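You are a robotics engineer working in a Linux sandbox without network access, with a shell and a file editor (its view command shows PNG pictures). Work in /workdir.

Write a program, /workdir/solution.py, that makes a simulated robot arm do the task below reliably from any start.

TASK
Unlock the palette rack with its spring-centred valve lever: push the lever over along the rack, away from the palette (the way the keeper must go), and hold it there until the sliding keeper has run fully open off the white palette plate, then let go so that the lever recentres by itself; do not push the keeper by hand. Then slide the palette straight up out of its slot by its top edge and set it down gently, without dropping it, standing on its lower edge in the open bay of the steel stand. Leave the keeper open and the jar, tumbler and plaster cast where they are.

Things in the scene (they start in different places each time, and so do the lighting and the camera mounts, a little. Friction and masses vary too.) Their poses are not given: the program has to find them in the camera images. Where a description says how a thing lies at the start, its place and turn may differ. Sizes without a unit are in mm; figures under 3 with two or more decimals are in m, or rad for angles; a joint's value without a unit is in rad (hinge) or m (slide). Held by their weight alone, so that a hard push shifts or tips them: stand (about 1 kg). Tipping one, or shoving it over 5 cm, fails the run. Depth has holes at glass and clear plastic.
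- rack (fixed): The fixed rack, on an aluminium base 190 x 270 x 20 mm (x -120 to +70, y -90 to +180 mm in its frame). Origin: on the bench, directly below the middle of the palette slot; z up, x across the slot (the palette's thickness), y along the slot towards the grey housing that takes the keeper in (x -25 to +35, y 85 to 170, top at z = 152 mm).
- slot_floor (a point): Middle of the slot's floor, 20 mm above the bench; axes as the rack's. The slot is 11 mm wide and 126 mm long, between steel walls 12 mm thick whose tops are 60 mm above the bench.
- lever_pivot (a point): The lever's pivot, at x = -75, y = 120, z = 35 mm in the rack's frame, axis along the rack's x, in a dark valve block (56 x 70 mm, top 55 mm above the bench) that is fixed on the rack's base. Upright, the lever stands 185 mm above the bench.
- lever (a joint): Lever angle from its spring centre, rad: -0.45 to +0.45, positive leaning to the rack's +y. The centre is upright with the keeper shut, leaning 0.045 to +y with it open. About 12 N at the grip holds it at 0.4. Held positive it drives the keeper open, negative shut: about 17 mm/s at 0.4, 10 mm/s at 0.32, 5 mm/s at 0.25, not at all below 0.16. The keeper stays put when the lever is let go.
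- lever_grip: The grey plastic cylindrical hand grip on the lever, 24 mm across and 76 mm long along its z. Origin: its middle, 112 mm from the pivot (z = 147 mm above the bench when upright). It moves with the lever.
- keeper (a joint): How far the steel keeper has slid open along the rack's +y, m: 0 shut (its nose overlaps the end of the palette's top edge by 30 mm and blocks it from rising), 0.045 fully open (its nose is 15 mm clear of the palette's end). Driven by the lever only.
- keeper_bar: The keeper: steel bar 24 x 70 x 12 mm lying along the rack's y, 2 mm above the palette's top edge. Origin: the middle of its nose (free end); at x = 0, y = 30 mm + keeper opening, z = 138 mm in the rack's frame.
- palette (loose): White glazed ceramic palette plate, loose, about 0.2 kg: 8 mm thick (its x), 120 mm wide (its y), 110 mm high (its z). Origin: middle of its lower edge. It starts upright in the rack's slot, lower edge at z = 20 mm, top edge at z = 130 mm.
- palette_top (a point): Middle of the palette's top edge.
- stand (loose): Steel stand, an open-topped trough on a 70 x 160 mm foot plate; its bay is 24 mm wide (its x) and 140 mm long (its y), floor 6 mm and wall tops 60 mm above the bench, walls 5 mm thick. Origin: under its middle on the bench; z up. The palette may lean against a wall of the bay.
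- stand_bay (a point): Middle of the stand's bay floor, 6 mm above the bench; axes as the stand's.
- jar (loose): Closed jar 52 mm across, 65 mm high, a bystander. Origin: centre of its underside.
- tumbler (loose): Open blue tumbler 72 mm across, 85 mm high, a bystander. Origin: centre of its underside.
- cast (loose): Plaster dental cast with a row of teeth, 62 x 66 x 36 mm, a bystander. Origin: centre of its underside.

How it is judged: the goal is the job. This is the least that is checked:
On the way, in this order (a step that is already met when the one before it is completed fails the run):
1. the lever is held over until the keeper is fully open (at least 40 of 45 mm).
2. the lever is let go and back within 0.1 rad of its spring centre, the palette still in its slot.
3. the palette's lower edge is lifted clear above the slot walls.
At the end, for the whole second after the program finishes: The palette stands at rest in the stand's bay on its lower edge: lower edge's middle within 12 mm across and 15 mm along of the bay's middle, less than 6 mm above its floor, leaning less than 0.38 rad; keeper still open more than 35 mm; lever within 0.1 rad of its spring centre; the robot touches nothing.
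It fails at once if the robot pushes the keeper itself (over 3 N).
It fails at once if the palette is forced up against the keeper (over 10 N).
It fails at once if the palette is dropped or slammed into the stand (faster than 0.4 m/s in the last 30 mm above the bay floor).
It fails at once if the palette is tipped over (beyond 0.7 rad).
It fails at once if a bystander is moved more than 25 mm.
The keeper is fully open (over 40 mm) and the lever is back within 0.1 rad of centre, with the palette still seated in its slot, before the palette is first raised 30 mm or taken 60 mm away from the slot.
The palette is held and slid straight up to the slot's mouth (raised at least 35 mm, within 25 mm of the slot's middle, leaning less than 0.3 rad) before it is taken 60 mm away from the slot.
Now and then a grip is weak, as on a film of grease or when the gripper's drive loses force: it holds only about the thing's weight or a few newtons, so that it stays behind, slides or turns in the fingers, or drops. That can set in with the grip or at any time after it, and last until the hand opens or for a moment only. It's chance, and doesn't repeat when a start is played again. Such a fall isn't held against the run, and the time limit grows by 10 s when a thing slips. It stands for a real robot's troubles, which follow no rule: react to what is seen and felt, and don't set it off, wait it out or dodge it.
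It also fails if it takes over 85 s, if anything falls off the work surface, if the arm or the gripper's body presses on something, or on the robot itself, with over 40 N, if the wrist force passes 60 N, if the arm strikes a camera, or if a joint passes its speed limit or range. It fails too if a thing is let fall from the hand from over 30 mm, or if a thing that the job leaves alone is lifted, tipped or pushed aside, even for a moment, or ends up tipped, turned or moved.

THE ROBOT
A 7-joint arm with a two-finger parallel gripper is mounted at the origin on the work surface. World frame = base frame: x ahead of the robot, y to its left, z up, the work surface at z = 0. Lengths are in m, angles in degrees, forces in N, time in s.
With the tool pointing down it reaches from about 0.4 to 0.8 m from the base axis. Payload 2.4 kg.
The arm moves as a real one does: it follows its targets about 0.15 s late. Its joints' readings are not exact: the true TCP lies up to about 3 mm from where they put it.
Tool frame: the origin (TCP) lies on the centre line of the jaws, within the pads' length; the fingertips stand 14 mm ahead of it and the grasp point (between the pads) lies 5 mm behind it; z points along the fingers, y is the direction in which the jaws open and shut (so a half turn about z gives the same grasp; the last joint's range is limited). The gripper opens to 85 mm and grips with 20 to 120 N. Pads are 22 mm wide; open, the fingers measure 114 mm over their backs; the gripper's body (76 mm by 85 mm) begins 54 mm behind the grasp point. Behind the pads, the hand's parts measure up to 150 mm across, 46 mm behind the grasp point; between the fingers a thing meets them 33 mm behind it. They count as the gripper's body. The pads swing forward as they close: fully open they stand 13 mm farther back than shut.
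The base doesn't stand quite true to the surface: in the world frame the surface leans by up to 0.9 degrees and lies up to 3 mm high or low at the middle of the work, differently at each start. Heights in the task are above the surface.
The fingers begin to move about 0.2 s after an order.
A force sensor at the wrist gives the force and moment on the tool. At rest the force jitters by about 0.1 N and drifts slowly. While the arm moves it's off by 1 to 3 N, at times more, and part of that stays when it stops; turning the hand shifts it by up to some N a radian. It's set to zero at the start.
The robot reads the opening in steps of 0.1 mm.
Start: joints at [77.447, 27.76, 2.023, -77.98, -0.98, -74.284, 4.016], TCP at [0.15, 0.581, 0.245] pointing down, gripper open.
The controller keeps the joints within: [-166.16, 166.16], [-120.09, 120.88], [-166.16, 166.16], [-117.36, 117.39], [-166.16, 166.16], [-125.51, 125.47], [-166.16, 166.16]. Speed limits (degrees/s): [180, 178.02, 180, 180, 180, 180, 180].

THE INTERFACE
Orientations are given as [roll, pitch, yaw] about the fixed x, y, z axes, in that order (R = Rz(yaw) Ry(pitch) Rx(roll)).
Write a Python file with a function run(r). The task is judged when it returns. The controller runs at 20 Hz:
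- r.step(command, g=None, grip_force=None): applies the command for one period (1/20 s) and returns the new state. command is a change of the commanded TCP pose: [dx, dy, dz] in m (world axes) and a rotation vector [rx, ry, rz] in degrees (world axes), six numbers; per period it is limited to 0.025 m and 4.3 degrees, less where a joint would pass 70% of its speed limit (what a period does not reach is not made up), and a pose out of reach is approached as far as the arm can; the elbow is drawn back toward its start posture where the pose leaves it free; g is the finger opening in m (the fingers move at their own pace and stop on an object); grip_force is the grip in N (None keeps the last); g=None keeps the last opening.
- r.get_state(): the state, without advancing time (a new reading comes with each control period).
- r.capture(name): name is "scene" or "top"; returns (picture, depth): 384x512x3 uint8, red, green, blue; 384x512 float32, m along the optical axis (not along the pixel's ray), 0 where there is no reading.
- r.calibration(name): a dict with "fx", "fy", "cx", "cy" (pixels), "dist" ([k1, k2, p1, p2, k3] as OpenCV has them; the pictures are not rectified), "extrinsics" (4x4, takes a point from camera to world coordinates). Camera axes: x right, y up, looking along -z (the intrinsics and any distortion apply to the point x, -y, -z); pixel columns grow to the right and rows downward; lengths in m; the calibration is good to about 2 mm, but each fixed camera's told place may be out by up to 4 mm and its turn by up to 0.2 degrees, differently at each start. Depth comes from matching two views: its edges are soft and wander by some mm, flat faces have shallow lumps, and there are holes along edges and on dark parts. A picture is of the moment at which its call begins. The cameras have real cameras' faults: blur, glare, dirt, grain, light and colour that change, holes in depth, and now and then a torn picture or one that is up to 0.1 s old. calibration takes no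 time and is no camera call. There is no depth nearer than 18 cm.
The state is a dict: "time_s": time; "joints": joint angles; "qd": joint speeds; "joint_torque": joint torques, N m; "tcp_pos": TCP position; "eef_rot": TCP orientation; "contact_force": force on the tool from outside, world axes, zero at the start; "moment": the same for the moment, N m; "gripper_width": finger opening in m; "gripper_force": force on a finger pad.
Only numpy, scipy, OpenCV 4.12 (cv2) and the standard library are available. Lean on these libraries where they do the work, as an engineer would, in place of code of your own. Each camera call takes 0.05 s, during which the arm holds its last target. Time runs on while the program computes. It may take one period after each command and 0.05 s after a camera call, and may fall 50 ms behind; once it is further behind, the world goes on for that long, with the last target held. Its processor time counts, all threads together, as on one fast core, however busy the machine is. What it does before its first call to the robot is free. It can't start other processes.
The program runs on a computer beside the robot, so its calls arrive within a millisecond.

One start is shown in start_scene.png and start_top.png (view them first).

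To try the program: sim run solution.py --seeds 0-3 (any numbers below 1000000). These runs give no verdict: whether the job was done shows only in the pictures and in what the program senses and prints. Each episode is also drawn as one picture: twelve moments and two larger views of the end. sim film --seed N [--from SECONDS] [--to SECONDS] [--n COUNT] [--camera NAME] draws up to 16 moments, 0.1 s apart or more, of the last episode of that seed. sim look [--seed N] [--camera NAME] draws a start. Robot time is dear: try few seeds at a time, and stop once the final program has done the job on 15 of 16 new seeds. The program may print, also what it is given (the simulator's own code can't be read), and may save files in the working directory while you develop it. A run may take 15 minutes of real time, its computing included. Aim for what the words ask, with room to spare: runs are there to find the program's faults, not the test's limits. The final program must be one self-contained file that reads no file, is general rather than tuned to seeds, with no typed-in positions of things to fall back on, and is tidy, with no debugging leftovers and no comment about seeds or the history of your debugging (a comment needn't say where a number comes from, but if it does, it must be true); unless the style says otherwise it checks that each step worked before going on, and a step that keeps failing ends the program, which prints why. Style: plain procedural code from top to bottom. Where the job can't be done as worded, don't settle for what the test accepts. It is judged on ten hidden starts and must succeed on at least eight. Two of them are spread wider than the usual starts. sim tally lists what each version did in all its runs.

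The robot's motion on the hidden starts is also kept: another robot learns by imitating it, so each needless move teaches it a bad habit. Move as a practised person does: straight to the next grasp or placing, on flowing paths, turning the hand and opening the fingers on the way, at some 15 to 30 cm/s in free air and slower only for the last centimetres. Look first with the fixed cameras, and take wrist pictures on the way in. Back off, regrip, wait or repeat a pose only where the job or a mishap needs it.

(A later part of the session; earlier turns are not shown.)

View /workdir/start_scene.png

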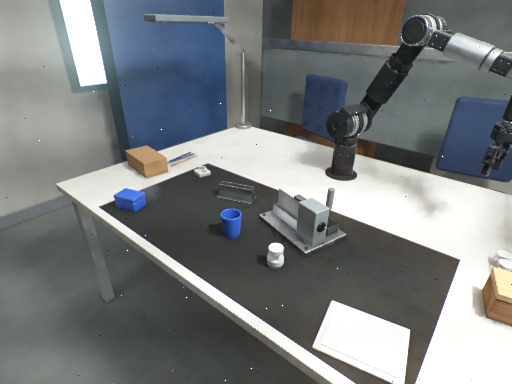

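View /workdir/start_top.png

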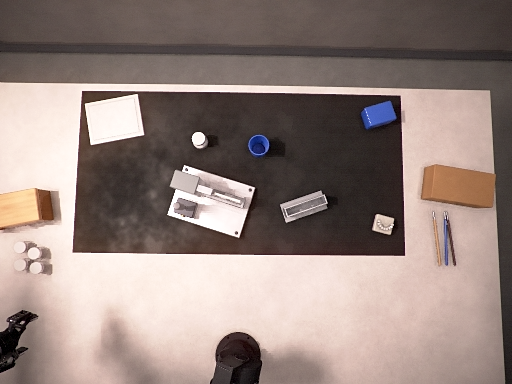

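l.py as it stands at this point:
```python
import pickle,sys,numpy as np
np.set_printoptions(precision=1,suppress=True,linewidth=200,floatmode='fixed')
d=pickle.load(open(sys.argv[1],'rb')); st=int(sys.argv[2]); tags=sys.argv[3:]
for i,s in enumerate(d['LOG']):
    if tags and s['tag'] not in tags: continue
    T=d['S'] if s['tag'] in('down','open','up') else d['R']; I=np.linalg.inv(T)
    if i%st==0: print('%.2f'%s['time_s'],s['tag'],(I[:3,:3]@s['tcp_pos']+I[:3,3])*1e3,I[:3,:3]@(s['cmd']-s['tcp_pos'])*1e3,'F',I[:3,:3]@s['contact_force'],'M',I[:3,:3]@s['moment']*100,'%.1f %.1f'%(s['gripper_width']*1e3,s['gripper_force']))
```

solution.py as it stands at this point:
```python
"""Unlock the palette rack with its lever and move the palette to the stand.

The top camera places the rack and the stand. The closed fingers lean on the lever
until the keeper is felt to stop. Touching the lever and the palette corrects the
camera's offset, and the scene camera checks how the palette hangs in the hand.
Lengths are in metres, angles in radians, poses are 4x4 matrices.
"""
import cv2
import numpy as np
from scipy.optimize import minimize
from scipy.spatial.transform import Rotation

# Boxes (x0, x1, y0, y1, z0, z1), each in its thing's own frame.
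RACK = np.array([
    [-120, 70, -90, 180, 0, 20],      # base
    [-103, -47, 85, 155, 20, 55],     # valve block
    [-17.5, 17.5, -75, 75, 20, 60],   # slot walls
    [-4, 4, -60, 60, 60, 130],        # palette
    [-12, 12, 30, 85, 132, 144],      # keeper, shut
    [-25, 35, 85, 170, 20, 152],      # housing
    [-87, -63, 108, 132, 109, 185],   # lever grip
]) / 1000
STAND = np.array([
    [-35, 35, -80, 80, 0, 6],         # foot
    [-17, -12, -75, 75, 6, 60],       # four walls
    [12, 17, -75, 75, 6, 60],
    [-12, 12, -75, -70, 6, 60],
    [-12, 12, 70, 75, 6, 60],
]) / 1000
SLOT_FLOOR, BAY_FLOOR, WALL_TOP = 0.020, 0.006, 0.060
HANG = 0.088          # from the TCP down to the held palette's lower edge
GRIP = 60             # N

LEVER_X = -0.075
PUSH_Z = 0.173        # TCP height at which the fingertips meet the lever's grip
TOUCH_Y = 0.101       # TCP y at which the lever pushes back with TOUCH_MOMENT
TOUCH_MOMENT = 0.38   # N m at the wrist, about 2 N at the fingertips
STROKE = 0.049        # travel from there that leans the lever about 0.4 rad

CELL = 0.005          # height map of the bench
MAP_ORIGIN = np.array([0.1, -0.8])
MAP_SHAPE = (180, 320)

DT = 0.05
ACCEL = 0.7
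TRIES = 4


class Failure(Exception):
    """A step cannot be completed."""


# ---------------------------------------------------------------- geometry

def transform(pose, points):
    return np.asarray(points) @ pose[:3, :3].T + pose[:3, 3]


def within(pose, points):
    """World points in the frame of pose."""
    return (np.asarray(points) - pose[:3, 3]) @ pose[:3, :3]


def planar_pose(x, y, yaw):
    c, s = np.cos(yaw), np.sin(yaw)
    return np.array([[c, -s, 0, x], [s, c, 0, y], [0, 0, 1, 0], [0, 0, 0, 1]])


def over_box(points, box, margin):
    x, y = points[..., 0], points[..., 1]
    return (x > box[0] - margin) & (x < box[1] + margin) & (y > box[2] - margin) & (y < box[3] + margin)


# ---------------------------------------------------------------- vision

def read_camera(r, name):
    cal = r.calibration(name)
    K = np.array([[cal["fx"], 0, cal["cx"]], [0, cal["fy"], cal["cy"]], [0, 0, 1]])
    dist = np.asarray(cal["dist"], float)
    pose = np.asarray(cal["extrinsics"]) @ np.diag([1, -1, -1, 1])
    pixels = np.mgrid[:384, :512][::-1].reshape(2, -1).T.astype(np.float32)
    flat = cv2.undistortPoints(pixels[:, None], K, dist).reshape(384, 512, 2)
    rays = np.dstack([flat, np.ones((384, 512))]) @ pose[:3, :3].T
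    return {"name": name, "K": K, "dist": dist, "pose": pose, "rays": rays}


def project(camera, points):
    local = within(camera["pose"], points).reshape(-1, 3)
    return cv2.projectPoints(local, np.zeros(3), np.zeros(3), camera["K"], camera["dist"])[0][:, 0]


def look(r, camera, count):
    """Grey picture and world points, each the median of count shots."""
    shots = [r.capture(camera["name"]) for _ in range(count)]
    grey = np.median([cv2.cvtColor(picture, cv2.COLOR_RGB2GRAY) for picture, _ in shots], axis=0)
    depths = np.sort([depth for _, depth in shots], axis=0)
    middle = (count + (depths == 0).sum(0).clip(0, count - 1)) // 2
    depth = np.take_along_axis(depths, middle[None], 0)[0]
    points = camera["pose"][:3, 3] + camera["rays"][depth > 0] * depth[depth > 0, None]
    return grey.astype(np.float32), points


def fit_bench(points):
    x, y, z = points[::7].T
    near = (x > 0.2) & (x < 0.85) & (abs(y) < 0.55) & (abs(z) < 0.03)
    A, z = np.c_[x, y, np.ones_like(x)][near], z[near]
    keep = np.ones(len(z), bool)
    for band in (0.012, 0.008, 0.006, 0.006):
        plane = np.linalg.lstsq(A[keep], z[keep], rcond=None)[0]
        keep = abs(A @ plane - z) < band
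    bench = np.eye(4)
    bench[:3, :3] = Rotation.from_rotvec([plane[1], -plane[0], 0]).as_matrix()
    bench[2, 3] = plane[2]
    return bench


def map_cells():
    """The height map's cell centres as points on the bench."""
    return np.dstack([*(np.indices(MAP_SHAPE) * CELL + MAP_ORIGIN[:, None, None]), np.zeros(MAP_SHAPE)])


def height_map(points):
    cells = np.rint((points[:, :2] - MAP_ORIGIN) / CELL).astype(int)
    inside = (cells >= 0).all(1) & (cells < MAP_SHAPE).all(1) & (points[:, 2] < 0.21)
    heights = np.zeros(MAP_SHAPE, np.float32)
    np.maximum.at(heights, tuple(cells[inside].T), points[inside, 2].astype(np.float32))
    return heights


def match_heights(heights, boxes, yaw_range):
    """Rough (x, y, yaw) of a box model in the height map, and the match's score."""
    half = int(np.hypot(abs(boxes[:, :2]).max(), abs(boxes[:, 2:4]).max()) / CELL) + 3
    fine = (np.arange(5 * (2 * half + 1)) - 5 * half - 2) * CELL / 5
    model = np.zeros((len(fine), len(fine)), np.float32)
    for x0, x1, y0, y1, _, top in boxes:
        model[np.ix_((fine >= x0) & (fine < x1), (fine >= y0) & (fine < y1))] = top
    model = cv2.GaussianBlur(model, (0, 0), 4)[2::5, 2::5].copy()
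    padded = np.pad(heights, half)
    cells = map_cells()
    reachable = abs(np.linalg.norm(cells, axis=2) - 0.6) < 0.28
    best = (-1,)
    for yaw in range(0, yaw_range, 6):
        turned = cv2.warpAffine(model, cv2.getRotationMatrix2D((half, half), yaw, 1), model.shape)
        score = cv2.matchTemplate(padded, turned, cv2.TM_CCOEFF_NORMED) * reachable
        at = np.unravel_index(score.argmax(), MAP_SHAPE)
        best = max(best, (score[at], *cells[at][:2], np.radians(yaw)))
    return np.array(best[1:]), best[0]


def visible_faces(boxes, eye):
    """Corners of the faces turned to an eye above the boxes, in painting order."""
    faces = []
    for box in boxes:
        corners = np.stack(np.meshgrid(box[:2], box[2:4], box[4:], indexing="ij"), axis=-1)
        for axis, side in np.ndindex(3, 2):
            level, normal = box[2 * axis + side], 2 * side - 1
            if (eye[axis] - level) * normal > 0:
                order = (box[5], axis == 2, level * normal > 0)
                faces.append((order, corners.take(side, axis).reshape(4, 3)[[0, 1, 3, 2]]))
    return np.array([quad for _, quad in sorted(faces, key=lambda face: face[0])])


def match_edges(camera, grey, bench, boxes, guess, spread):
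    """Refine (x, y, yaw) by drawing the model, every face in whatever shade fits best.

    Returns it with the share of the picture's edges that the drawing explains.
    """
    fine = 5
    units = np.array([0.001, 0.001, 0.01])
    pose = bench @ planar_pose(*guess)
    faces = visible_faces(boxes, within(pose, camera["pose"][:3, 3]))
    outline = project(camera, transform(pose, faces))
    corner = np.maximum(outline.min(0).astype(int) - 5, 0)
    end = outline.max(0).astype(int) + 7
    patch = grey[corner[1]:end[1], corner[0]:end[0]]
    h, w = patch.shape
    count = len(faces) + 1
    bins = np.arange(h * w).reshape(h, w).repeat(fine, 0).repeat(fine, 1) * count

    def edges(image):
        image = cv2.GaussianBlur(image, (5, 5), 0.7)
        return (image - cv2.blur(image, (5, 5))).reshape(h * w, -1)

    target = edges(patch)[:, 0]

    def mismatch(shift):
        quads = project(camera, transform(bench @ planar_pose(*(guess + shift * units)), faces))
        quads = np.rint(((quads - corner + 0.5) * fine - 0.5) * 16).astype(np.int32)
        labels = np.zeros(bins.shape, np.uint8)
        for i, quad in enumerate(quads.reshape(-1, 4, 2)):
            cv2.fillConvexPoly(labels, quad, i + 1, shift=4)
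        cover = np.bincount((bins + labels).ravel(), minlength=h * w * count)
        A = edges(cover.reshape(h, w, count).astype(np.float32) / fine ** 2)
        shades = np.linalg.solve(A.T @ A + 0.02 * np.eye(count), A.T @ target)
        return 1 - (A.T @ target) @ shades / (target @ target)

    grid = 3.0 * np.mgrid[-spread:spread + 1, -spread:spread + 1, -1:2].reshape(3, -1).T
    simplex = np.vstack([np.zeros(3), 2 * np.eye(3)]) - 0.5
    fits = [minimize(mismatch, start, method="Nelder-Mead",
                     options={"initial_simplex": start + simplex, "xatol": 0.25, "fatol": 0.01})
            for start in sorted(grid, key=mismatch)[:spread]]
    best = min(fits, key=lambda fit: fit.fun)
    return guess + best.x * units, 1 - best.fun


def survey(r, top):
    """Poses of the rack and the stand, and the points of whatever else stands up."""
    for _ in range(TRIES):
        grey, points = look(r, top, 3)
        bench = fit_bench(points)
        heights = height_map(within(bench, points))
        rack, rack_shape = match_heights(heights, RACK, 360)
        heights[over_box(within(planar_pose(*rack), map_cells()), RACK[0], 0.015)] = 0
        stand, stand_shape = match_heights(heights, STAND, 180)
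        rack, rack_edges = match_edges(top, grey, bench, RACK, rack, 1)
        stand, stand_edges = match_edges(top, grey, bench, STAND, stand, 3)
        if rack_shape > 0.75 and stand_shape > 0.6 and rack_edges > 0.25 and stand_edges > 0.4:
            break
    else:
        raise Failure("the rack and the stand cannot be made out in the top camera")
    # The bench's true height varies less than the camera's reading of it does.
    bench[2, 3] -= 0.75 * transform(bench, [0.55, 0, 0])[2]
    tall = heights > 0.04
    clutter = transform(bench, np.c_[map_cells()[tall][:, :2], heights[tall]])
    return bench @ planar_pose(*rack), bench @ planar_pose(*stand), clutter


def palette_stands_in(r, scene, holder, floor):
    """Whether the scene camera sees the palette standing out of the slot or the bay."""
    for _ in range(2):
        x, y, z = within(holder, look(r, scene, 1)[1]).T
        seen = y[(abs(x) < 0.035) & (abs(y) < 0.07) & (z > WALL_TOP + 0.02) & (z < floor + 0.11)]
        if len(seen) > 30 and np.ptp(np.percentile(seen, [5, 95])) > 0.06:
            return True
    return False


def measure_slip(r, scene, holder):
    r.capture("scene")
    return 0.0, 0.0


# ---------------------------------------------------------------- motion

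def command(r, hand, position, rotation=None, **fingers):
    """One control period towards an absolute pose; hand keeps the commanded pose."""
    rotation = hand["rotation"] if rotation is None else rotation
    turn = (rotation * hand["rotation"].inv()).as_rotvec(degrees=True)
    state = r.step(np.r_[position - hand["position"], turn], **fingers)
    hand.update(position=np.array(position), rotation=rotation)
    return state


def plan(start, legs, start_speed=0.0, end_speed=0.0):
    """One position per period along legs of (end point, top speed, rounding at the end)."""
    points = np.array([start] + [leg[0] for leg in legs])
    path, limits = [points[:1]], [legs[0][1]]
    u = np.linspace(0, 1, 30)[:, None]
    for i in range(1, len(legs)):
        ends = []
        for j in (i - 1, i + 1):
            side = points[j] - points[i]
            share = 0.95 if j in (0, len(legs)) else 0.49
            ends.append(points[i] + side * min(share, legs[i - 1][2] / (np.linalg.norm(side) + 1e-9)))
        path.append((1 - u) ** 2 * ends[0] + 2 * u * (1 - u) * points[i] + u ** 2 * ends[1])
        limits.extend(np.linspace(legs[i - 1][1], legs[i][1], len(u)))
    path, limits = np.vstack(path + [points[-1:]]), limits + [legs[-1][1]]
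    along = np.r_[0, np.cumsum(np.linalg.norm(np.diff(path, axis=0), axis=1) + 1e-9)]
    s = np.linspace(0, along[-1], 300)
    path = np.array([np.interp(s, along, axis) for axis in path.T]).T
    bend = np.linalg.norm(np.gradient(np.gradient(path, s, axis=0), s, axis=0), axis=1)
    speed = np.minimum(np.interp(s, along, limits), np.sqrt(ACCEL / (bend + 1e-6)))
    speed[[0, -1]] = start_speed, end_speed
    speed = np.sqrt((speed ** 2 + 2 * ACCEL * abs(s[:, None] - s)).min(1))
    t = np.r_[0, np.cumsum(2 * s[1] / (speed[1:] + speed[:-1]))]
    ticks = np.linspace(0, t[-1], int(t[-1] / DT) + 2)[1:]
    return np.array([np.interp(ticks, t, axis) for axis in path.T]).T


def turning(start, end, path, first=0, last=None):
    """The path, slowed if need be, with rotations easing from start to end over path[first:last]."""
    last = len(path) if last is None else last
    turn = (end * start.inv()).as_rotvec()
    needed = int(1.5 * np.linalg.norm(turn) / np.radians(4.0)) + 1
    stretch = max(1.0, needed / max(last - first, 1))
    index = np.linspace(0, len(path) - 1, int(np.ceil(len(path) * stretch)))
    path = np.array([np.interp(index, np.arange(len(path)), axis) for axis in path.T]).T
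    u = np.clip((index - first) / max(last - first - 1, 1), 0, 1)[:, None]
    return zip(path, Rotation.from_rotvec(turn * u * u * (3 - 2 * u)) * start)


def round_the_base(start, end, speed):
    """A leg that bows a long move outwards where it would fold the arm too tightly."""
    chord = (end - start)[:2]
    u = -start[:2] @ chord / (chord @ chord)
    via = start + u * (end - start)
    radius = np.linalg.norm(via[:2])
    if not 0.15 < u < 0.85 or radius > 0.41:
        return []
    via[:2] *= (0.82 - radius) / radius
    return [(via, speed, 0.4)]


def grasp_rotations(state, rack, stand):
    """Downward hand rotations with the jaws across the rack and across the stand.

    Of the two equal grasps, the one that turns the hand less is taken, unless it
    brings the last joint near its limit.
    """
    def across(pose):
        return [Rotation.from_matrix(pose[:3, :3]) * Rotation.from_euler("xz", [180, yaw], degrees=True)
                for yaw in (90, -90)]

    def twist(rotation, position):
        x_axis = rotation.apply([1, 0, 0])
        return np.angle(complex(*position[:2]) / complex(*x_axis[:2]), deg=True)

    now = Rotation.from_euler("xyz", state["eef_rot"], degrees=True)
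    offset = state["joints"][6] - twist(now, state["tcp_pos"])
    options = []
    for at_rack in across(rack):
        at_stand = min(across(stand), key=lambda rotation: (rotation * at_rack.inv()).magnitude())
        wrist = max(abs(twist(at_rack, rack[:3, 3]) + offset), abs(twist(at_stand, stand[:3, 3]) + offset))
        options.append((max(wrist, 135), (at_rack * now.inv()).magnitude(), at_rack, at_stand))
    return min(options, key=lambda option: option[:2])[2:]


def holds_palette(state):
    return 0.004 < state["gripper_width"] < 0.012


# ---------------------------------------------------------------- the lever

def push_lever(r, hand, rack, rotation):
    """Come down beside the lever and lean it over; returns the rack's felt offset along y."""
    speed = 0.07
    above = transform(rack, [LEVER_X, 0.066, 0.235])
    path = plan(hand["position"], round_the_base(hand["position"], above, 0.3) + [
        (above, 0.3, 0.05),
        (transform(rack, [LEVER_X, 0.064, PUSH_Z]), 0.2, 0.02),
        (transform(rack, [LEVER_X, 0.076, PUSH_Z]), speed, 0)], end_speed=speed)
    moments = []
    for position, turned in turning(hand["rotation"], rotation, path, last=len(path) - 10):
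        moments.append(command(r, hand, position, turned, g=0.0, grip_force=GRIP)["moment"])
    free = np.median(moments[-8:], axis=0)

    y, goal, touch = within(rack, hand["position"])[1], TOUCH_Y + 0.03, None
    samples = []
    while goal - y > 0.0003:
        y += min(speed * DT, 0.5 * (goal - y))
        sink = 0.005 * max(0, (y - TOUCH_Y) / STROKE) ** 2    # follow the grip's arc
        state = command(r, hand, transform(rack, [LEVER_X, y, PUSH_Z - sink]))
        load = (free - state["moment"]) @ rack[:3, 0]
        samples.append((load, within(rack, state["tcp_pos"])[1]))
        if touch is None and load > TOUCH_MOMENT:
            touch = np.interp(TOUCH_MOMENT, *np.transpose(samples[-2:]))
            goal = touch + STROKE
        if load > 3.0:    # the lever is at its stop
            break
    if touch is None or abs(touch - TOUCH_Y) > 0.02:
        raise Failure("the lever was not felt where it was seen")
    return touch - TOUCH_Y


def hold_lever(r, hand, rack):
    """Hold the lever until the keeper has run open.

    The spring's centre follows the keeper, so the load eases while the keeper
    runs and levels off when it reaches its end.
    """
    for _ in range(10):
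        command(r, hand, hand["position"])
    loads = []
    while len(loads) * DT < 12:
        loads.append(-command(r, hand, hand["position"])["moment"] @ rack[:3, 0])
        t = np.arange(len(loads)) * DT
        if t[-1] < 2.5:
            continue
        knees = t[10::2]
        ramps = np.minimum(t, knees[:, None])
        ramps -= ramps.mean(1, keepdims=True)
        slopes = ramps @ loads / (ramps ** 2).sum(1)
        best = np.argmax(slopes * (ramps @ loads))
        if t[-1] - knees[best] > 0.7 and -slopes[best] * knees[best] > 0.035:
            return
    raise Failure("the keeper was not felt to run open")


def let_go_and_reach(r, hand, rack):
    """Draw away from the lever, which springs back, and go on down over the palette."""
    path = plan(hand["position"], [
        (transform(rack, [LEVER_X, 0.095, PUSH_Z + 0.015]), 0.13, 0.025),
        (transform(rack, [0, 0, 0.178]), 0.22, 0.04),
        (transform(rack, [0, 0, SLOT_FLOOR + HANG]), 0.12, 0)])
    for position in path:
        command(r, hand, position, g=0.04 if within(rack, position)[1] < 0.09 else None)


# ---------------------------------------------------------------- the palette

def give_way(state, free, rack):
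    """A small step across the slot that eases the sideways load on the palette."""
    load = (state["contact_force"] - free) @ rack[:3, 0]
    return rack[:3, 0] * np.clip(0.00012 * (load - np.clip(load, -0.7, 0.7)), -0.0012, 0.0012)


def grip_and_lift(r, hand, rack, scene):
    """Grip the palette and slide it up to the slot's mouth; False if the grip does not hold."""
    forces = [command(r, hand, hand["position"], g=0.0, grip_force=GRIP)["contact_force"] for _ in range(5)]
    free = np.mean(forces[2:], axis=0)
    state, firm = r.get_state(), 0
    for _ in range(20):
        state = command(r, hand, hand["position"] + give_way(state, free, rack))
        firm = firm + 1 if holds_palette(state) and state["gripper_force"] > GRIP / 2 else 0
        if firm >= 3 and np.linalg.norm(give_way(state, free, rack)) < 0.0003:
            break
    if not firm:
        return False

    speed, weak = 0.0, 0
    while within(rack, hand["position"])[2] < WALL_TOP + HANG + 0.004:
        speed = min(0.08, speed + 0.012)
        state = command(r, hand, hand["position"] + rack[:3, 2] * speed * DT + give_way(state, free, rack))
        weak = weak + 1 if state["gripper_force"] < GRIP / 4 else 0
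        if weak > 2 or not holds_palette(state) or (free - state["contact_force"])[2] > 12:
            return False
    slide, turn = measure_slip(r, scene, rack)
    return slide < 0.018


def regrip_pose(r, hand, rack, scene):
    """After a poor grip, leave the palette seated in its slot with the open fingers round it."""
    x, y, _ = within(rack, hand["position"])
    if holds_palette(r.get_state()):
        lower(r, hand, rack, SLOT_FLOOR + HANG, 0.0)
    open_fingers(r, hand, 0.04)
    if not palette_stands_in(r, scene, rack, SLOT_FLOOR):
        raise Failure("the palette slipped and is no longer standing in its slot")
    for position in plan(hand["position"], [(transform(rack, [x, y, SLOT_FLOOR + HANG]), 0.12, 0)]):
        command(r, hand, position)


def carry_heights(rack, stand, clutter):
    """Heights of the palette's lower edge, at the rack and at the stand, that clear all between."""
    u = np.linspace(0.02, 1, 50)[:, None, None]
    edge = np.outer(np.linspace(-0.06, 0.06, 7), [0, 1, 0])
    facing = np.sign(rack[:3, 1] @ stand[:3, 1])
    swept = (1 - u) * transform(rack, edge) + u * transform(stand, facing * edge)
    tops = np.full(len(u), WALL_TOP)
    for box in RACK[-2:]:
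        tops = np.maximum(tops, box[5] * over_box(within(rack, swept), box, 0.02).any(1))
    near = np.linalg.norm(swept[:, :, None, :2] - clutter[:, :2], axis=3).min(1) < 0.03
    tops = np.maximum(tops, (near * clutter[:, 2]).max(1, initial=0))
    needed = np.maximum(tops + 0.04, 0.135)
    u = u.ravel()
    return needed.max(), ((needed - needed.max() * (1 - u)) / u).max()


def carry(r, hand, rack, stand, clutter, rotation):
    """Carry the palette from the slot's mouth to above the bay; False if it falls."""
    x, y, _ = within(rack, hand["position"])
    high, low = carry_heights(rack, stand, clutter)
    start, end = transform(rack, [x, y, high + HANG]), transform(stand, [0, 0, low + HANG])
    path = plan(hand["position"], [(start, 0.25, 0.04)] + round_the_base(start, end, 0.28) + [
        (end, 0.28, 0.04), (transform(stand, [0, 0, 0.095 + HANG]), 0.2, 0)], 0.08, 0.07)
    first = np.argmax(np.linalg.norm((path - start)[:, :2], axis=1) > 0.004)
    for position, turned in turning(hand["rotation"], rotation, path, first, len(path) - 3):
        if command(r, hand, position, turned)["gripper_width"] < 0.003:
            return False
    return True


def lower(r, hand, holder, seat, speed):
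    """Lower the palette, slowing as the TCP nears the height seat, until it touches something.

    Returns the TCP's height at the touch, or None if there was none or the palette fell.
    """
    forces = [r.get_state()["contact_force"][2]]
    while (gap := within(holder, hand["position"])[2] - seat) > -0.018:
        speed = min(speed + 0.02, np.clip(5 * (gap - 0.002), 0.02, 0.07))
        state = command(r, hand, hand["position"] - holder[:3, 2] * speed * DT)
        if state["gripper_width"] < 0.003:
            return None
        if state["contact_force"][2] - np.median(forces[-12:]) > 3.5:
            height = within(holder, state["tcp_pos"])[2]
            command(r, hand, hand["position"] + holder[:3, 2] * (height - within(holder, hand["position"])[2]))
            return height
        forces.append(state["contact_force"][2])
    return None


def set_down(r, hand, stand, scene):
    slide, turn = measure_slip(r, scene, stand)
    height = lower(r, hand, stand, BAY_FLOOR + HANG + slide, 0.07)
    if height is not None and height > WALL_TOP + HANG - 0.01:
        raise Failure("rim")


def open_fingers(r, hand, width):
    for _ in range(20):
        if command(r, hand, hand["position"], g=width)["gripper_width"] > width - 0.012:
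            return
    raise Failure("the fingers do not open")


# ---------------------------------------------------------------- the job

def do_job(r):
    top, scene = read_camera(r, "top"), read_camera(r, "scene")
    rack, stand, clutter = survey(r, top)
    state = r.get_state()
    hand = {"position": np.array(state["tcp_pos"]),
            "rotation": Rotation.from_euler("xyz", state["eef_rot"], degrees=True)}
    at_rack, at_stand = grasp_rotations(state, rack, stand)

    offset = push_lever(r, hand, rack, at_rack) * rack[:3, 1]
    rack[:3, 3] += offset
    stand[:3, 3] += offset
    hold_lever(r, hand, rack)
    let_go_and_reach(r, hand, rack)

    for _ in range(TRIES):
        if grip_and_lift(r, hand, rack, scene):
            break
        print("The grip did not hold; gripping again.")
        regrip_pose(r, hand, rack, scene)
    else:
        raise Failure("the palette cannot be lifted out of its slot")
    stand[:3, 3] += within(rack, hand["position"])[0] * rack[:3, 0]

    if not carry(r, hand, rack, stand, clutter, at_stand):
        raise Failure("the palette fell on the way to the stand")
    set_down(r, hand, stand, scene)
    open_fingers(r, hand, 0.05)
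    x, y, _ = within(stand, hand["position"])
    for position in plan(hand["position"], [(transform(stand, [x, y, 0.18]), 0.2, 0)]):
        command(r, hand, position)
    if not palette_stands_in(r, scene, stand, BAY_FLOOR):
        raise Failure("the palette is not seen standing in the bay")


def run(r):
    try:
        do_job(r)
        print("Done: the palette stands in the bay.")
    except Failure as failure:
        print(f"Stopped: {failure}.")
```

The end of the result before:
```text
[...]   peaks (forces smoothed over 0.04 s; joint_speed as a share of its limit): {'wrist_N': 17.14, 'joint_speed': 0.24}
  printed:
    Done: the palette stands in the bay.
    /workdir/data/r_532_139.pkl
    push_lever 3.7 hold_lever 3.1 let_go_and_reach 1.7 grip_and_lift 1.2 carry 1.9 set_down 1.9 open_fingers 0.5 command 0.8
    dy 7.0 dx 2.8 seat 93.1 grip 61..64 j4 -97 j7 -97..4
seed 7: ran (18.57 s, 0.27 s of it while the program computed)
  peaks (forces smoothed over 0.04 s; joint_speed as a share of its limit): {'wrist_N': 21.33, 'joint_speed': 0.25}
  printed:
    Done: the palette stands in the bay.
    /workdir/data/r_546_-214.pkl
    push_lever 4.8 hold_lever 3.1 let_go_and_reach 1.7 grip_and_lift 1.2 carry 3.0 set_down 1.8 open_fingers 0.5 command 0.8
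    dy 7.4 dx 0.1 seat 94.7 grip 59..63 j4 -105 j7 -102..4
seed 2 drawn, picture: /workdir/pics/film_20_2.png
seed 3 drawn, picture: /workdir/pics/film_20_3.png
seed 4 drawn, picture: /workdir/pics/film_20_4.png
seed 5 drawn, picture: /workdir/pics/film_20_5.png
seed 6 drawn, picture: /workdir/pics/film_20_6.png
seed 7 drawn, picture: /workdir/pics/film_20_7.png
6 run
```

```bash
cd /workdir; sed -i "s/in('down','open','up')/in('set_down','open_fingers','command')/" l.py; python l.py data/r_546_-214.pkl 1 push_lever | tail -28;  python l.py data/r_546_-214.pkl 2 let_go_and_reach; python l.py data/r_494_249.pkl 1 grip_and_lift; python l.py data/r_546_-214.pkl 1 set_down open_fingers | tail -22;  python - <<'E'
import pickle,glob,numpy as np
np.set_printoptions(precision=0,suppress=True,linewidth=250)
for f in sorted(glob.glob('data/r_*')):
    d=pickle.load(open(f,'rb')); H=[s for s in d['LOG'] if s['tag']=='hold_lever']
    m=np.array([-s['moment']@d['R'][:3,0] for s in H]); n=len(m)//3*3
    print(f,{t:round(max(np.linalg.norm(s['contact_force']) for s in d['LOG'] if s['tag']==t),1).item() for t in {s['tag'] for s in d['LOG']}})
    print(m[:n].reshape(-1,3).mean(1)*100); print(np.array([s['gripper_force'] for s in H])[1:n:3]*100)
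E
```

View /workdir/pics/film_20_7.png

```text
3.82 push_lever [-75.6  57.8 187.3] [  0.6   7.0 -13.7] F [-0.4 -0.0 -0.4] M [-2.2  2.2  0.6] 0.0 0.0
3.87 push_lever [-75.8  59.6 181.8] [ 0.8  9.0 -8.8] F [-0.5 -0.3 -0.4] M [-2.9  2.4 -1.1] 0.0 0.0
3.92 push_lever [-75.8  62.4 178.0] [ 0.8  9.7 -5.0] F [-0.4 -1.0 -0.1] M [-2.8  2.8  0.5] 0.0 0.0
3.97 push_lever [-75.6  65.6 175.8] [ 0.6 10.0 -2.8] F [-0.2 -0.2 -0.1] M [-1.6  2.1  0.7] 0.0 0.0
4.02 push_lever [-75.4  68.8 174.5] [ 0.4 10.3 -1.5] F [ 0.2  0.0 -0.3] M [-1.6  0.7  1.1] 0.0 0.0
4.07 push_lever [-75.2  72.3 173.8] [ 0.2 10.3 -0.8] F [-0.0  0.4 -0.6] M [-1.3  3.3 -0.8] 0.0 0.0
4.12 push_lever [-75.0  76.0 173.6] [-0.0 10.2 -0.6] F [-0.4 -0.9 -0.1] M [-1.5 -0.5 -0.2] 0.0 0.0
4.17 push_lever [-74.9  79.6 173.6] [-0.1 10.0 -0.6] F [-0.5 -0.7  0.1] M [-1.7  0.9  1.2] 0.0 0.0
4.22 push_lever [-74.8  83.2 173.7] [-0.2  9.9 -0.7] F [-0.1 -0.8 -0.1] M [-1.2  3.0  0.1] 0.0 0.0
4.27 push_lever [-74.8  86.8 173.8] [-0.2  9.8 -0.8] F [ 0.0 -0.1 -0.2] M [-3.0  1.5  1.5] 0.0 0.0
4.32 push_lever [-74.8  90.4 173.8] [-0.2  9.7 -0.9] F [-0.5 -0.3  0.4] M [-1.7  3.1  0.1] 0.0 0.0
4.37 push_lever [-74.8  93.7 173.8] [-0.2  9.9 -1.1] F [ 0.4 -1.0  1.5] M [-21.3   0.5   0.4] 0.0 0.6
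4.42 push_lever [-74.7  96.9 173.9] [-0.3 10.2 -1.3] F [ 0.2 -2.1  2.4] M [-30.7   4.3   0.0] -0.0 0.9
4.47 push_lever [-74.7 100.2 173.9] [-0.3 10.4 -1.5] F [ 0.3 -2.0  2.6] M [-39.3   3.6   0.4] -0.0 1.3
4.52 push_lever [-74.6 103.5 173.9] [-0.4 10.6 -1.8] F [-0.7 -3.0  4.2] M [-48.3   4.2   0.5] -0.0 1.6
4.57 push_lever [-74.6 106.9 173.8] [-0.4 10.7 -2.0] F [-0.6 -3.1  5.2] M [-57.2   5.9   1.1] -0.0 1.9
4.62 push_lever [-74.6 110.3 173.6] [-0.4 10.8 -2.1] F [-0.7 -3.6  5.3] M [-64.2   6.4  -0.4] -0.0 2.3
4.67 push_lever [-74.6 113.8 173.3] [-0.4 10.9 -2.3] F [-0.6 -4.2  5.7] M [-72.2   3.7  -0.5] -0.0 2.6
4.72 push_lever [-74.5 117.1 173.0] [-0.5 11.0 -2.5] F [-0.2 -4.5  6.3] M [-80.0   3.9  -2.1] -0.0 2.8
4.77 push_lever [-74.5 120.4 172.6] [-0.5 11.2 -2.6] F [-0.8 -4.7  5.6] M [-93.0   3.7  -1.2] -0.0 3.1
4.82 push_lever [-74.5 123.7 172.2] [-0.5 11.4 -2.8] F [-0.6 -5.5  5.7] M [-100.7    1.9    0.4] -0.0 3.4
4.87 push_lever [-74.6 127.0 171.7] [-0.4 11.6 -2.9] F [-0.4 -6.1  4.6] M [-111.8   -0.1   -1.1] -0.0 3.6
4.92 push_lever [-74.6 130.2 171.1] [-0.4 11.9 -3.0] F [-0.1 -7.3  4.3] M [-125.9   -2.2   -2.3] -0.0 3.9
4.97 push_lever [-74.6 133.5 170.5] [-0.4 12.1 -3.1] F [ 0.2 -7.5  4.0] M [-137.3   -4.3   -1.9] 0.0 4.1
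5.02 push_lever [-74.6 136.7 169.8] [-0.4 11.1 -2.9] F [ 0.4 -7.9  3.3] M [-152.7   -8.2   -1.9] 0.0 4.3
5.07 push_lever [-74.7 139.7 169.0] [-0.3  9.2 -2.4] F [ 0.3 -8.6  1.9] M [-166.0  -15.0   -2.8] 0.0 4.5
5.12 push_lever [-74.8 142.3 168.4] [-0.2  7.2 -1.9] F [ 0.6 -8.7  2.1] M [-174.9  -15.1   -2.9] 0.0 4.6
5.17 push_lever [-74.8 144.0 167.9] [-0.2  5.7 -1.4] F [ 1.0 -9.9  0.4] M [-187.7  -19.6   -4.1] 0.0 4.7
8.27 let_go_and_reach [-75.0 147.3 166.9] [-0.0  1.6 -0.1] F [  1.7 -10.5  -1.6] M [-201.4  -34.7   -4.6] 0.0 4.3
8.37 let_go_and_reach [-74.9 146.8 167.1] [-0.1 -4.2  2.2] F [ 1.7 -9.9 -2.2] M [-194.8  -27.7   -4.3] 0.0 4.2
8.47 let_go_and_reach [-75.2 142.9 168.3] [  0.2 -11.8   5.5] F [ 2.5 -7.4 -0.2] M [-152.8  -47.6   -5.4] 0.0 3.7
8.57 let_go_and_reach [-75.4 135.2 171.4] [  0.4 -16.1   7.1] F [ 2.1 -6.6 -3.4] M [-138.7  -38.8   -4.2] 0.0 2.8
8.67 let_go_and_reach [-75.8 125.0 175.5] [  1.9 -18.9   7.5] F [ 0.7 -4.2 -2.8] M [-89.1  -8.7  -1.3] 0.0 1.8
8.77 let_go_and_reach [-75.2 113.4 180.1] [  6.4 -23.0   5.9] F [-1.1 -2.3 -0.9] M [-36.0  16.6   0.5] -0.0 0.8
8.87 let_go_and_reach [-70.2  99.2 185.4] [ 12.2 -25.8   0.3] F [-0.1  0.4  0.2] M [ 2.3  1.7 -0.5] 0.0 0.0
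8.97 let_go_and_reach [-61.2  82.5 187.6] [ 16.7 -26.0  -3.6] F [-0.3  1.0  0.4] M [ 3.8  4.2 -0.1] 0.0 0.0
9.07 let_go_and_reach [-49.4  64.6 186.6] [ 18.3 -25.1  -4.5] F [-0.6  0.2 -0.2] M [-1.9  3.7  0.2] 13.3 0.0
9.17 let_go_and_reach [-36.4  47.7 184.7] [ 17.1 -23.2  -4.6] F [ 1.1  0.1 -0.8] M [-2.8  1.0  0.9] 28.3 0.0
9.27 let_go_and_reach [-24.0  32.1 182.3] [ 13.5 -18.8  -7.8] F [ 0.4 -0.2 -0.9] M [-1.6  0.2 -0.2] 39.8 0.0
9.37 let_go_and_reach [-13.9  19.6 177.9] [  9.6 -14.1 -12.9] F [ 0.3 -0.5  0.4] M [-3.6 -2.9 -0.1] 40.0 0.0
9.47 let_go_and_reach [ -7.3  10.1 169.7] [  6.4  -9.0 -17.7] F [-0.2 -0.6 -0.0] M [-2.5  0.7  1.1] 40.0 0.0
9.57 let_go_and_reach [ -2.8   4.1 157.7] [  2.8  -4.1 -18.5] F [-0.4  0.4 -0.1] M [-1.5  1.1 -0.3] 40.0 0.0
9.67 let_go_and_reach [  0.1   1.3 145.4] [ -0.1  -1.3 -18.1] F [0.1 0.0 0.3] M [-4.5 -0.4 -0.4] 40.0 0.0
9.77 let_go_and_reach [  0.4   0.7 133.2] [ -0.4  -0.7 -17.5] F [ 0.2  0.0 -0.1] M [-1.3  1.7 -0.1] 40.0 0.0
9.87 let_go_and_reach [  0.1   0.7 121.5] [ -0.1  -0.7 -12.6] F [ 0.1  0.6 -0.2] M [-1.2  2.7 -0.0] 40.0 0.0
10.82 grip_and_lift [ -0.1  -0.3 112.2] [ 0.1  0.3 -4.2] F [ 0.2 -0.6 -0.3] M [-0.6  0.8 -1.3] 40.0 0.0
10.87 grip_and_lift [ -0.3  -0.2 109.9] [ 0.3  0.2 -1.9] F [-0.1 -0.4 -0.4] M [-1.8  0.2  1.1] 40.0 0.0
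10.92 grip_and_lift [ -0.3   0.1 108.9] [ 0.3 -0.1 -0.9] F [ 0.0 -0.4 -0.1] M [ 0.2  1.3 -3.0] 40.0 0.0
10.97 grip_and_lift [ -0.1   0.3 108.7] [ 0.1 -0.3 -0.7] F [ 0.1 -0.2 -0.1] M [-0.6  1.9  0.3] 40.0 0.0
11.02 grip_and_lift [  0.0   0.5 108.7] [-0.0 -0.5 -0.7] F [ 0.1 -0.4 -0.1] M [-0.7  0.7 -0.6] 34.0 0.0
11.07 grip_and_lift [  0.1   0.6 108.6] [-0.1 -0.6 -0.6] F [ 0.1 -0.5 -0.1] M [-1.5  0.9 -0.9] 26.6 0.0
11.12 grip_and_lift [  0.0   0.6 108.5] [-0.0 -0.6 -0.5] F [ 0.0 -0.3 -0.1] M [ 1.6 -0.2 -0.6] 19.2 0.0
11.17 grip_and_lift [ -0.1   0.7 108.4] [ 0.1 -0.7 -0.4] F [ 0.5  0.2 -0.0] M [ 2.2 -2.9 -1.1] 11.7 0.0
11.22 grip_and_lift [ -1.7   0.6 108.4] [ 1.7 -0.6 -0.4] F [-9.1 -1.2 14.0] M [-10.6 148.1  -7.3] 7.3 59.7
11.27 grip_and_lift [ -1.7   0.7 108.4] [ 0.7 -0.7 -0.4] F [-5.0 -2.4  9.4] M [-33.6 116.1  -7.8] 7.3 59.1
11.32 grip_and_lift [ -1.7   0.7 108.4] [ 0.2 -0.7 -0.4] F [-5.3 -0.8 10.2] M [ -3.3 126.0  -4.3] 7.3 58.9
11.37 grip_and_lift [ -1.8   0.6 108.4] [-0.3 -0.6 -0.4] F [-4.5 -0.0  9.1] M [  9.3 115.9  -0.6] 7.3 58.8
11.42 grip_and_lift [ -2.3   0.5 108.2] [-0.3 -0.5 -0.2] F [-4.4  1.2  7.7] M [ 23.0 106.0  -1.4] 7.1 60.6
11.47 grip_and_lift [ -2.4   0.5 108.2] [-0.6 -0.5 -0.2] F [-3.4  0.8  6.4] M [14.4 85.4 -1.5] 7.1 60.6
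11.52 grip_and_lift [ -2.5   0.5 108.2] [-0.9 -0.5 -0.2] F [-2.5  0.9  5.3] M [17.0 62.4  0.4] 7.1 60.6
11.57 grip_and_lift [ -2.6   0.5 108.2] [-1.0 -0.5  0.4] F [-1.6  1.2  4.3] M [21.5 43.2  0.7] 7.1 60.4
11.62 grip_and_lift [ -2.7   0.4 108.2] [-1.0 -0.4  1.6] F [-0.8  1.1  1.3] M [13.3 23.5  2.9] 7.1 60.0
11.67 grip_and_lift [ -2.9  -0.0 108.2] [-0.8  0.0  3.4] F [-0.2 -0.2 -2.5] M [ 1.5  8.4 -2.1] 7.1 59.3
11.72 grip_and_lift [ -3.0  -0.2 108.7] [-0.7  0.2  5.3] F [ 0.3 -0.0 -2.4] M [ 1.2  1.9 -0.8] 7.1 59.3
11.77 grip_and_lift [ -3.4  -0.6 109.7] [-0.3  0.6  7.3] F [ 0.3  0.1 -2.2] M [ 2.4 -0.8 -1.9] 7.1 59.3
11.82 grip_and_lift [ -4.0  -1.2 111.3] [0.3 1.2 9.3] F [ 0.2 -0.4 -2.3] M [-1.4  2.7  3.6] 7.1 59.3
11.87 grip_and_lift [ -4.4  -1.4 113.8] [ 0.7  1.4 10.8] F [ 0.2 -0.5 -2.6] M [-0.7  2.3  1.0] 7.1 59.3
11.92 grip_and_lift [ -4.2  -1.2 117.2] [ 0.5  1.2 11.4] F [ 0.1 -0.1 -2.3] M [0.6 0.4 1.7] 7.1 59.3
11.97 grip_and_lift [ -4.0  -0.8 121.2] [ 0.3  0.8 11.4] F [ 0.1  0.3 -1.9] M [ 1.7 -1.1 -0.8] 7.1 59.3
12.02 grip_and_lift [ -3.8  -0.3 125.4] [ 0.1  0.3 11.2] F [ 0.0 -0.1 -2.4] M [1.3 0.2 0.1] 7.1 59.3
12.07 grip_and_lift [ -3.7   0.1 129.7] [-0.0 -0.1 10.9] F [ 0.4  0.1 -2.4] M [ 1.7  1.5 -0.1] 7.1 59.3
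12.12 grip_and_lift [ -3.7   0.3 133.8] [-0.0 -0.3 10.8] F [ 0.2  0.0 -3.0] M [ 0.9  0.1 -0.7] 7.1 59.3
12.17 grip_and_lift [ -3.7   0.3 137.8] [-0.0 -0.3 10.8] F [ 0.2  0.4 -3.0] M [0.7 0.6 0.4] 7.1 59.3
12.22 grip_and_lift [ -3.7   0.4 141.9] [-0.0 -0.4 10.7] F [ 0.7 -0.2 -2.2] M [ 0.3  0.7 -0.6] 7.1 59.3
15.42 set_down [  0.0   0.0 109.6] [-0.0 -0.0 -7.9] F [-0.3  0.8 -2.4] M [ 1.5  3.3 -1.0] 7.3 59.4
15.47 set_down [ -0.1  -0.0 106.6] [ 0.1  0.0 -6.3] F [-0.3  0.9 -2.5] M [1.2 3.8 2.0] 7.3 59.4
15.52 set_down [ -0.1  -0.0 104.2] [ 0.1  0.0 -5.0] F [-0.6  0.9 -2.3] M [2.7 2.2 1.0] 7.3 59.4
15.57 set_down [ -0.1  -0.0 102.3] [ 0.1  0.0 -4.1] F [-0.8  0.5 -2.0] M [2.6 2.5 0.7] 7.3 59.4
15.62 set_down [ -0.1  -0.0 100.9] [ 0.1  0.0 -3.7] F [-0.9  0.4 -2.5] M [ 1.9  3.0 -0.6] 7.3 59.4
15.67 set_down [ 0.0  0.0 99.8] [-0.0 -0.0 -3.6] F [-0.6  0.2 -2.2] M [ 0.9  0.9 -0.4] 7.3 59.4
15.72 set_down [ 0.1  0.0 98.8] [-0.1 -0.0 -3.6] F [-0.2  0.3 -2.2] M [2.0 3.2 0.1] 7.3 59.4
15.77 set_down [ 0.2  0.0 97.9] [-0.2 -0.0 -3.7] F [-0.3  0.4 -2.0] M [3.3 3.4 0.8] 7.3 59.4
15.82 set_down [ 0.2  0.0 96.9] [-0.2 -0.0 -3.7] F [-0.4  0.7 -2.2] M [ 3.6  3.0 -1.2] 7.3 59.4
15.87 set_down [ 0.2  0.0 95.9] [-0.2 -0.0 -3.7] F [-0.5  1.0 -1.8] M [2.8 1.1 0.9] 7.3 59.4
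15.92 set_down [ 0.2  0.0 94.8] [-0.2 -0.0 -3.6] F [-0.3  0.7 -2.1] M [ 1.0  1.5 -0.1] 7.3 59.5
15.97 set_down [ 0.4 -0.0 94.7] [-0.4  0.0 -4.5] F [-3.4  1.9 23.8] M [36.8 70.8 -0.8] 7.3 63.4
16.02 set_down [ 0.4 -0.0 94.7] [-0.4  0.0 -0.0] F [-3.8  1.4 23.2] M [26.8 96.8 -2.4] 7.3 63.3
16.07 open_fingers [ 0.4 -0.0 94.7] [-0.4  0.0 -0.0] F [-2.8  1.1 17.2] M [23.5 67.2 -2.5] 7.3 62.5
16.12 open_fingers [ 0.3 -0.0 94.7] [-0.3  0.0 -0.1] F [-2.0  0.8 11.2] M [13.7 50.4 -1.3] 7.3 61.5
16.17 open_fingers [ 0.2 -0.0 94.8] [-0.2  0.0 -0.1] F [-1.5  1.0  7.5] M [12.3 29.3  1.4] 7.3 61.0
16.22 open_fingers [ 0.1 -0.0 94.8] [-0.1  0.0 -0.1] F [-0.4  0.8  3.4] M [13.1  2.0  1.0] 7.3 60.3
16.27 open_fingers [-0.1 -0.0 94.7] [ 0.1  0.0 -0.1] F [-0.1  0.8  0.3] M [ 0.9 -1.3 -1.0] 13.2 0.0
16.32 open_fingers [-0.4 -0.1 94.8] [ 0.4  0.1 -0.1] F [-0.4  0.5  0.1] M [ 0.7  2.3 -3.2] 20.6 0.0
16.37 open_fingers [-0.4 -0.2 94.9] [ 0.4  0.2 -0.2] F [-0.4  0.6  0.1] M [1.3 2.3 0.3] 28.0 0.0
16.42 open_fingers [-0.3 -0.1 95.0] [ 0.3  0.1 -0.3] F [-0.3  0.5  0.3] M [-0.3  2.6 -0.7] 35.5 0.0
16.47 open_fingers [-0.2 -0.1 95.1] [ 0.2  0.1 -0.4] F [-0.3  0.5  0.3] M [ 1.6  1.7 -0.3] 42.9 0.0
data/r_494_249.pkl {'push_lever': 9.6, 'set_down': 7.3, 'carry': 3.8, 'hold_lever': 10.3, 'open_fingers': 7.7, 'grip_and_lift': 16.7, 'let_go_and_reach': 9.6, 'command': 1.3}
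[179. 184. 182. 179. 177. 177. 181. 179. 177. 178. 178. 177. 178. 177. 177. 178. 177. 176. 176. 176. 176. 175. 176. 177. 175. 176. 175. 176. 175. 174. 175. 175. 175. 175.]
[478. 474. 474. 474. 473. 472. 464. 462. 458. 458. 458. 458. 458. 458. 457. 457. 457. 457. 457. 457. 457. 457. 457. 457. 457. 457. 457. 457. 457. 457. 457. 457. 457. 457.]
data/r_498_-287.pkl {'push_lever': 10.2, 'set_down': 15.0, 'carry': 4.4, 'hold_lever': 11.1, 'open_fingers': 14.6, 'grip_and_lift': 3.3, 'let_go_and_reach': 10.8, 'command': 1.5}
[208. 207. 205. 203. 203. 201. 200. 201. 199. 198. 198. 197. 198. 198. 198. 199. 200. 199. 200. 200.]
[445. 443. 441. 438. 435. 432. 429. 426. 423. 420. 417. 415. 415. 415. 415. 415. 415. 415. 415. 415.]
data/r_532_139.pkl {'push_lever': 10.1, 'set_down': 17.2, 'carry': 2.9, 'hold_lever': 10.7, 'open_fingers': 18.1, 'grip_and_lift': 5.9, 'let_go_and_reach': 9.8, 'command': 1.2}
[180. 194. 192. 188. 186. 186. 185. 185. 184. 182. 181. 181. 181. 180. 181. 181. 180. 179. 180. 180.]
[508. 498. 498. 499. 500. 500. 494. 490. 486. 482. 479. 479. 479. 479. 478. 478. 478. 478. 478. 478.]
data/r_546_-214.pkl {'push_lever': 9.9, 'set_down': 24.1, 'carry': 3.6, 'hold_lever': 11.2, 'open_fingers': 17.5, 'grip_and_lift': 3.1, 'let_go_and_reach': 10.8, 'command': 1.4}
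[202. 211. 211. 210. 210. 208. 207. 206. 205. 205. 203. 204. 203. 203. 204. 203. 203. 203. 204. 203.]
[468. 463. 459. 456. 453. 449. 446. 443. 440. 437. 434. 432. 432. 432. 432. 432. 432. 432. 432. 432.]
data/r_549_273.pkl {'push_lever': 9.7, 'set_down': 15.3, 'carry': 3.8, 'hold_lever': 10.3, 'open_fingers': 15.4, 'grip_and_lift': 6.6, 'let_go_and_reach': 9.5, 'command': 1.9}
[172. 182. 182. 182. 181. 181. 178. 172. 171. 169. 168. 168. 168. 166. 168. 168. 167. 167. 167. 167.]
[505. 495. 494. 493. 491. 490. 488. 489. 485. 481. 478. 477. 477. 477. 477. 477. 477. 477. 477. 477.]
data/r_573_-314.pkl {'push_lever': 10.7, 'set_down': 20.8, 'carry': 2.9, 'hold_lever': 12.2, 'open_fingers': 17.5, 'grip_and_lift': 4.8, 'let_go_and_reach': 11.7, 'command': 1.5}
[213. 218. 219. 218. 216. 215. 214. 213. 212. 211. 210. 211. 211. 211. 212. 210. 211. 211. 211. 210.]
[443. 441. 437. 434. 431. 428. 425. 422. 419. 417. 416. 416. 416. 415. 415. 415. 415. 415. 415. 415.]
```

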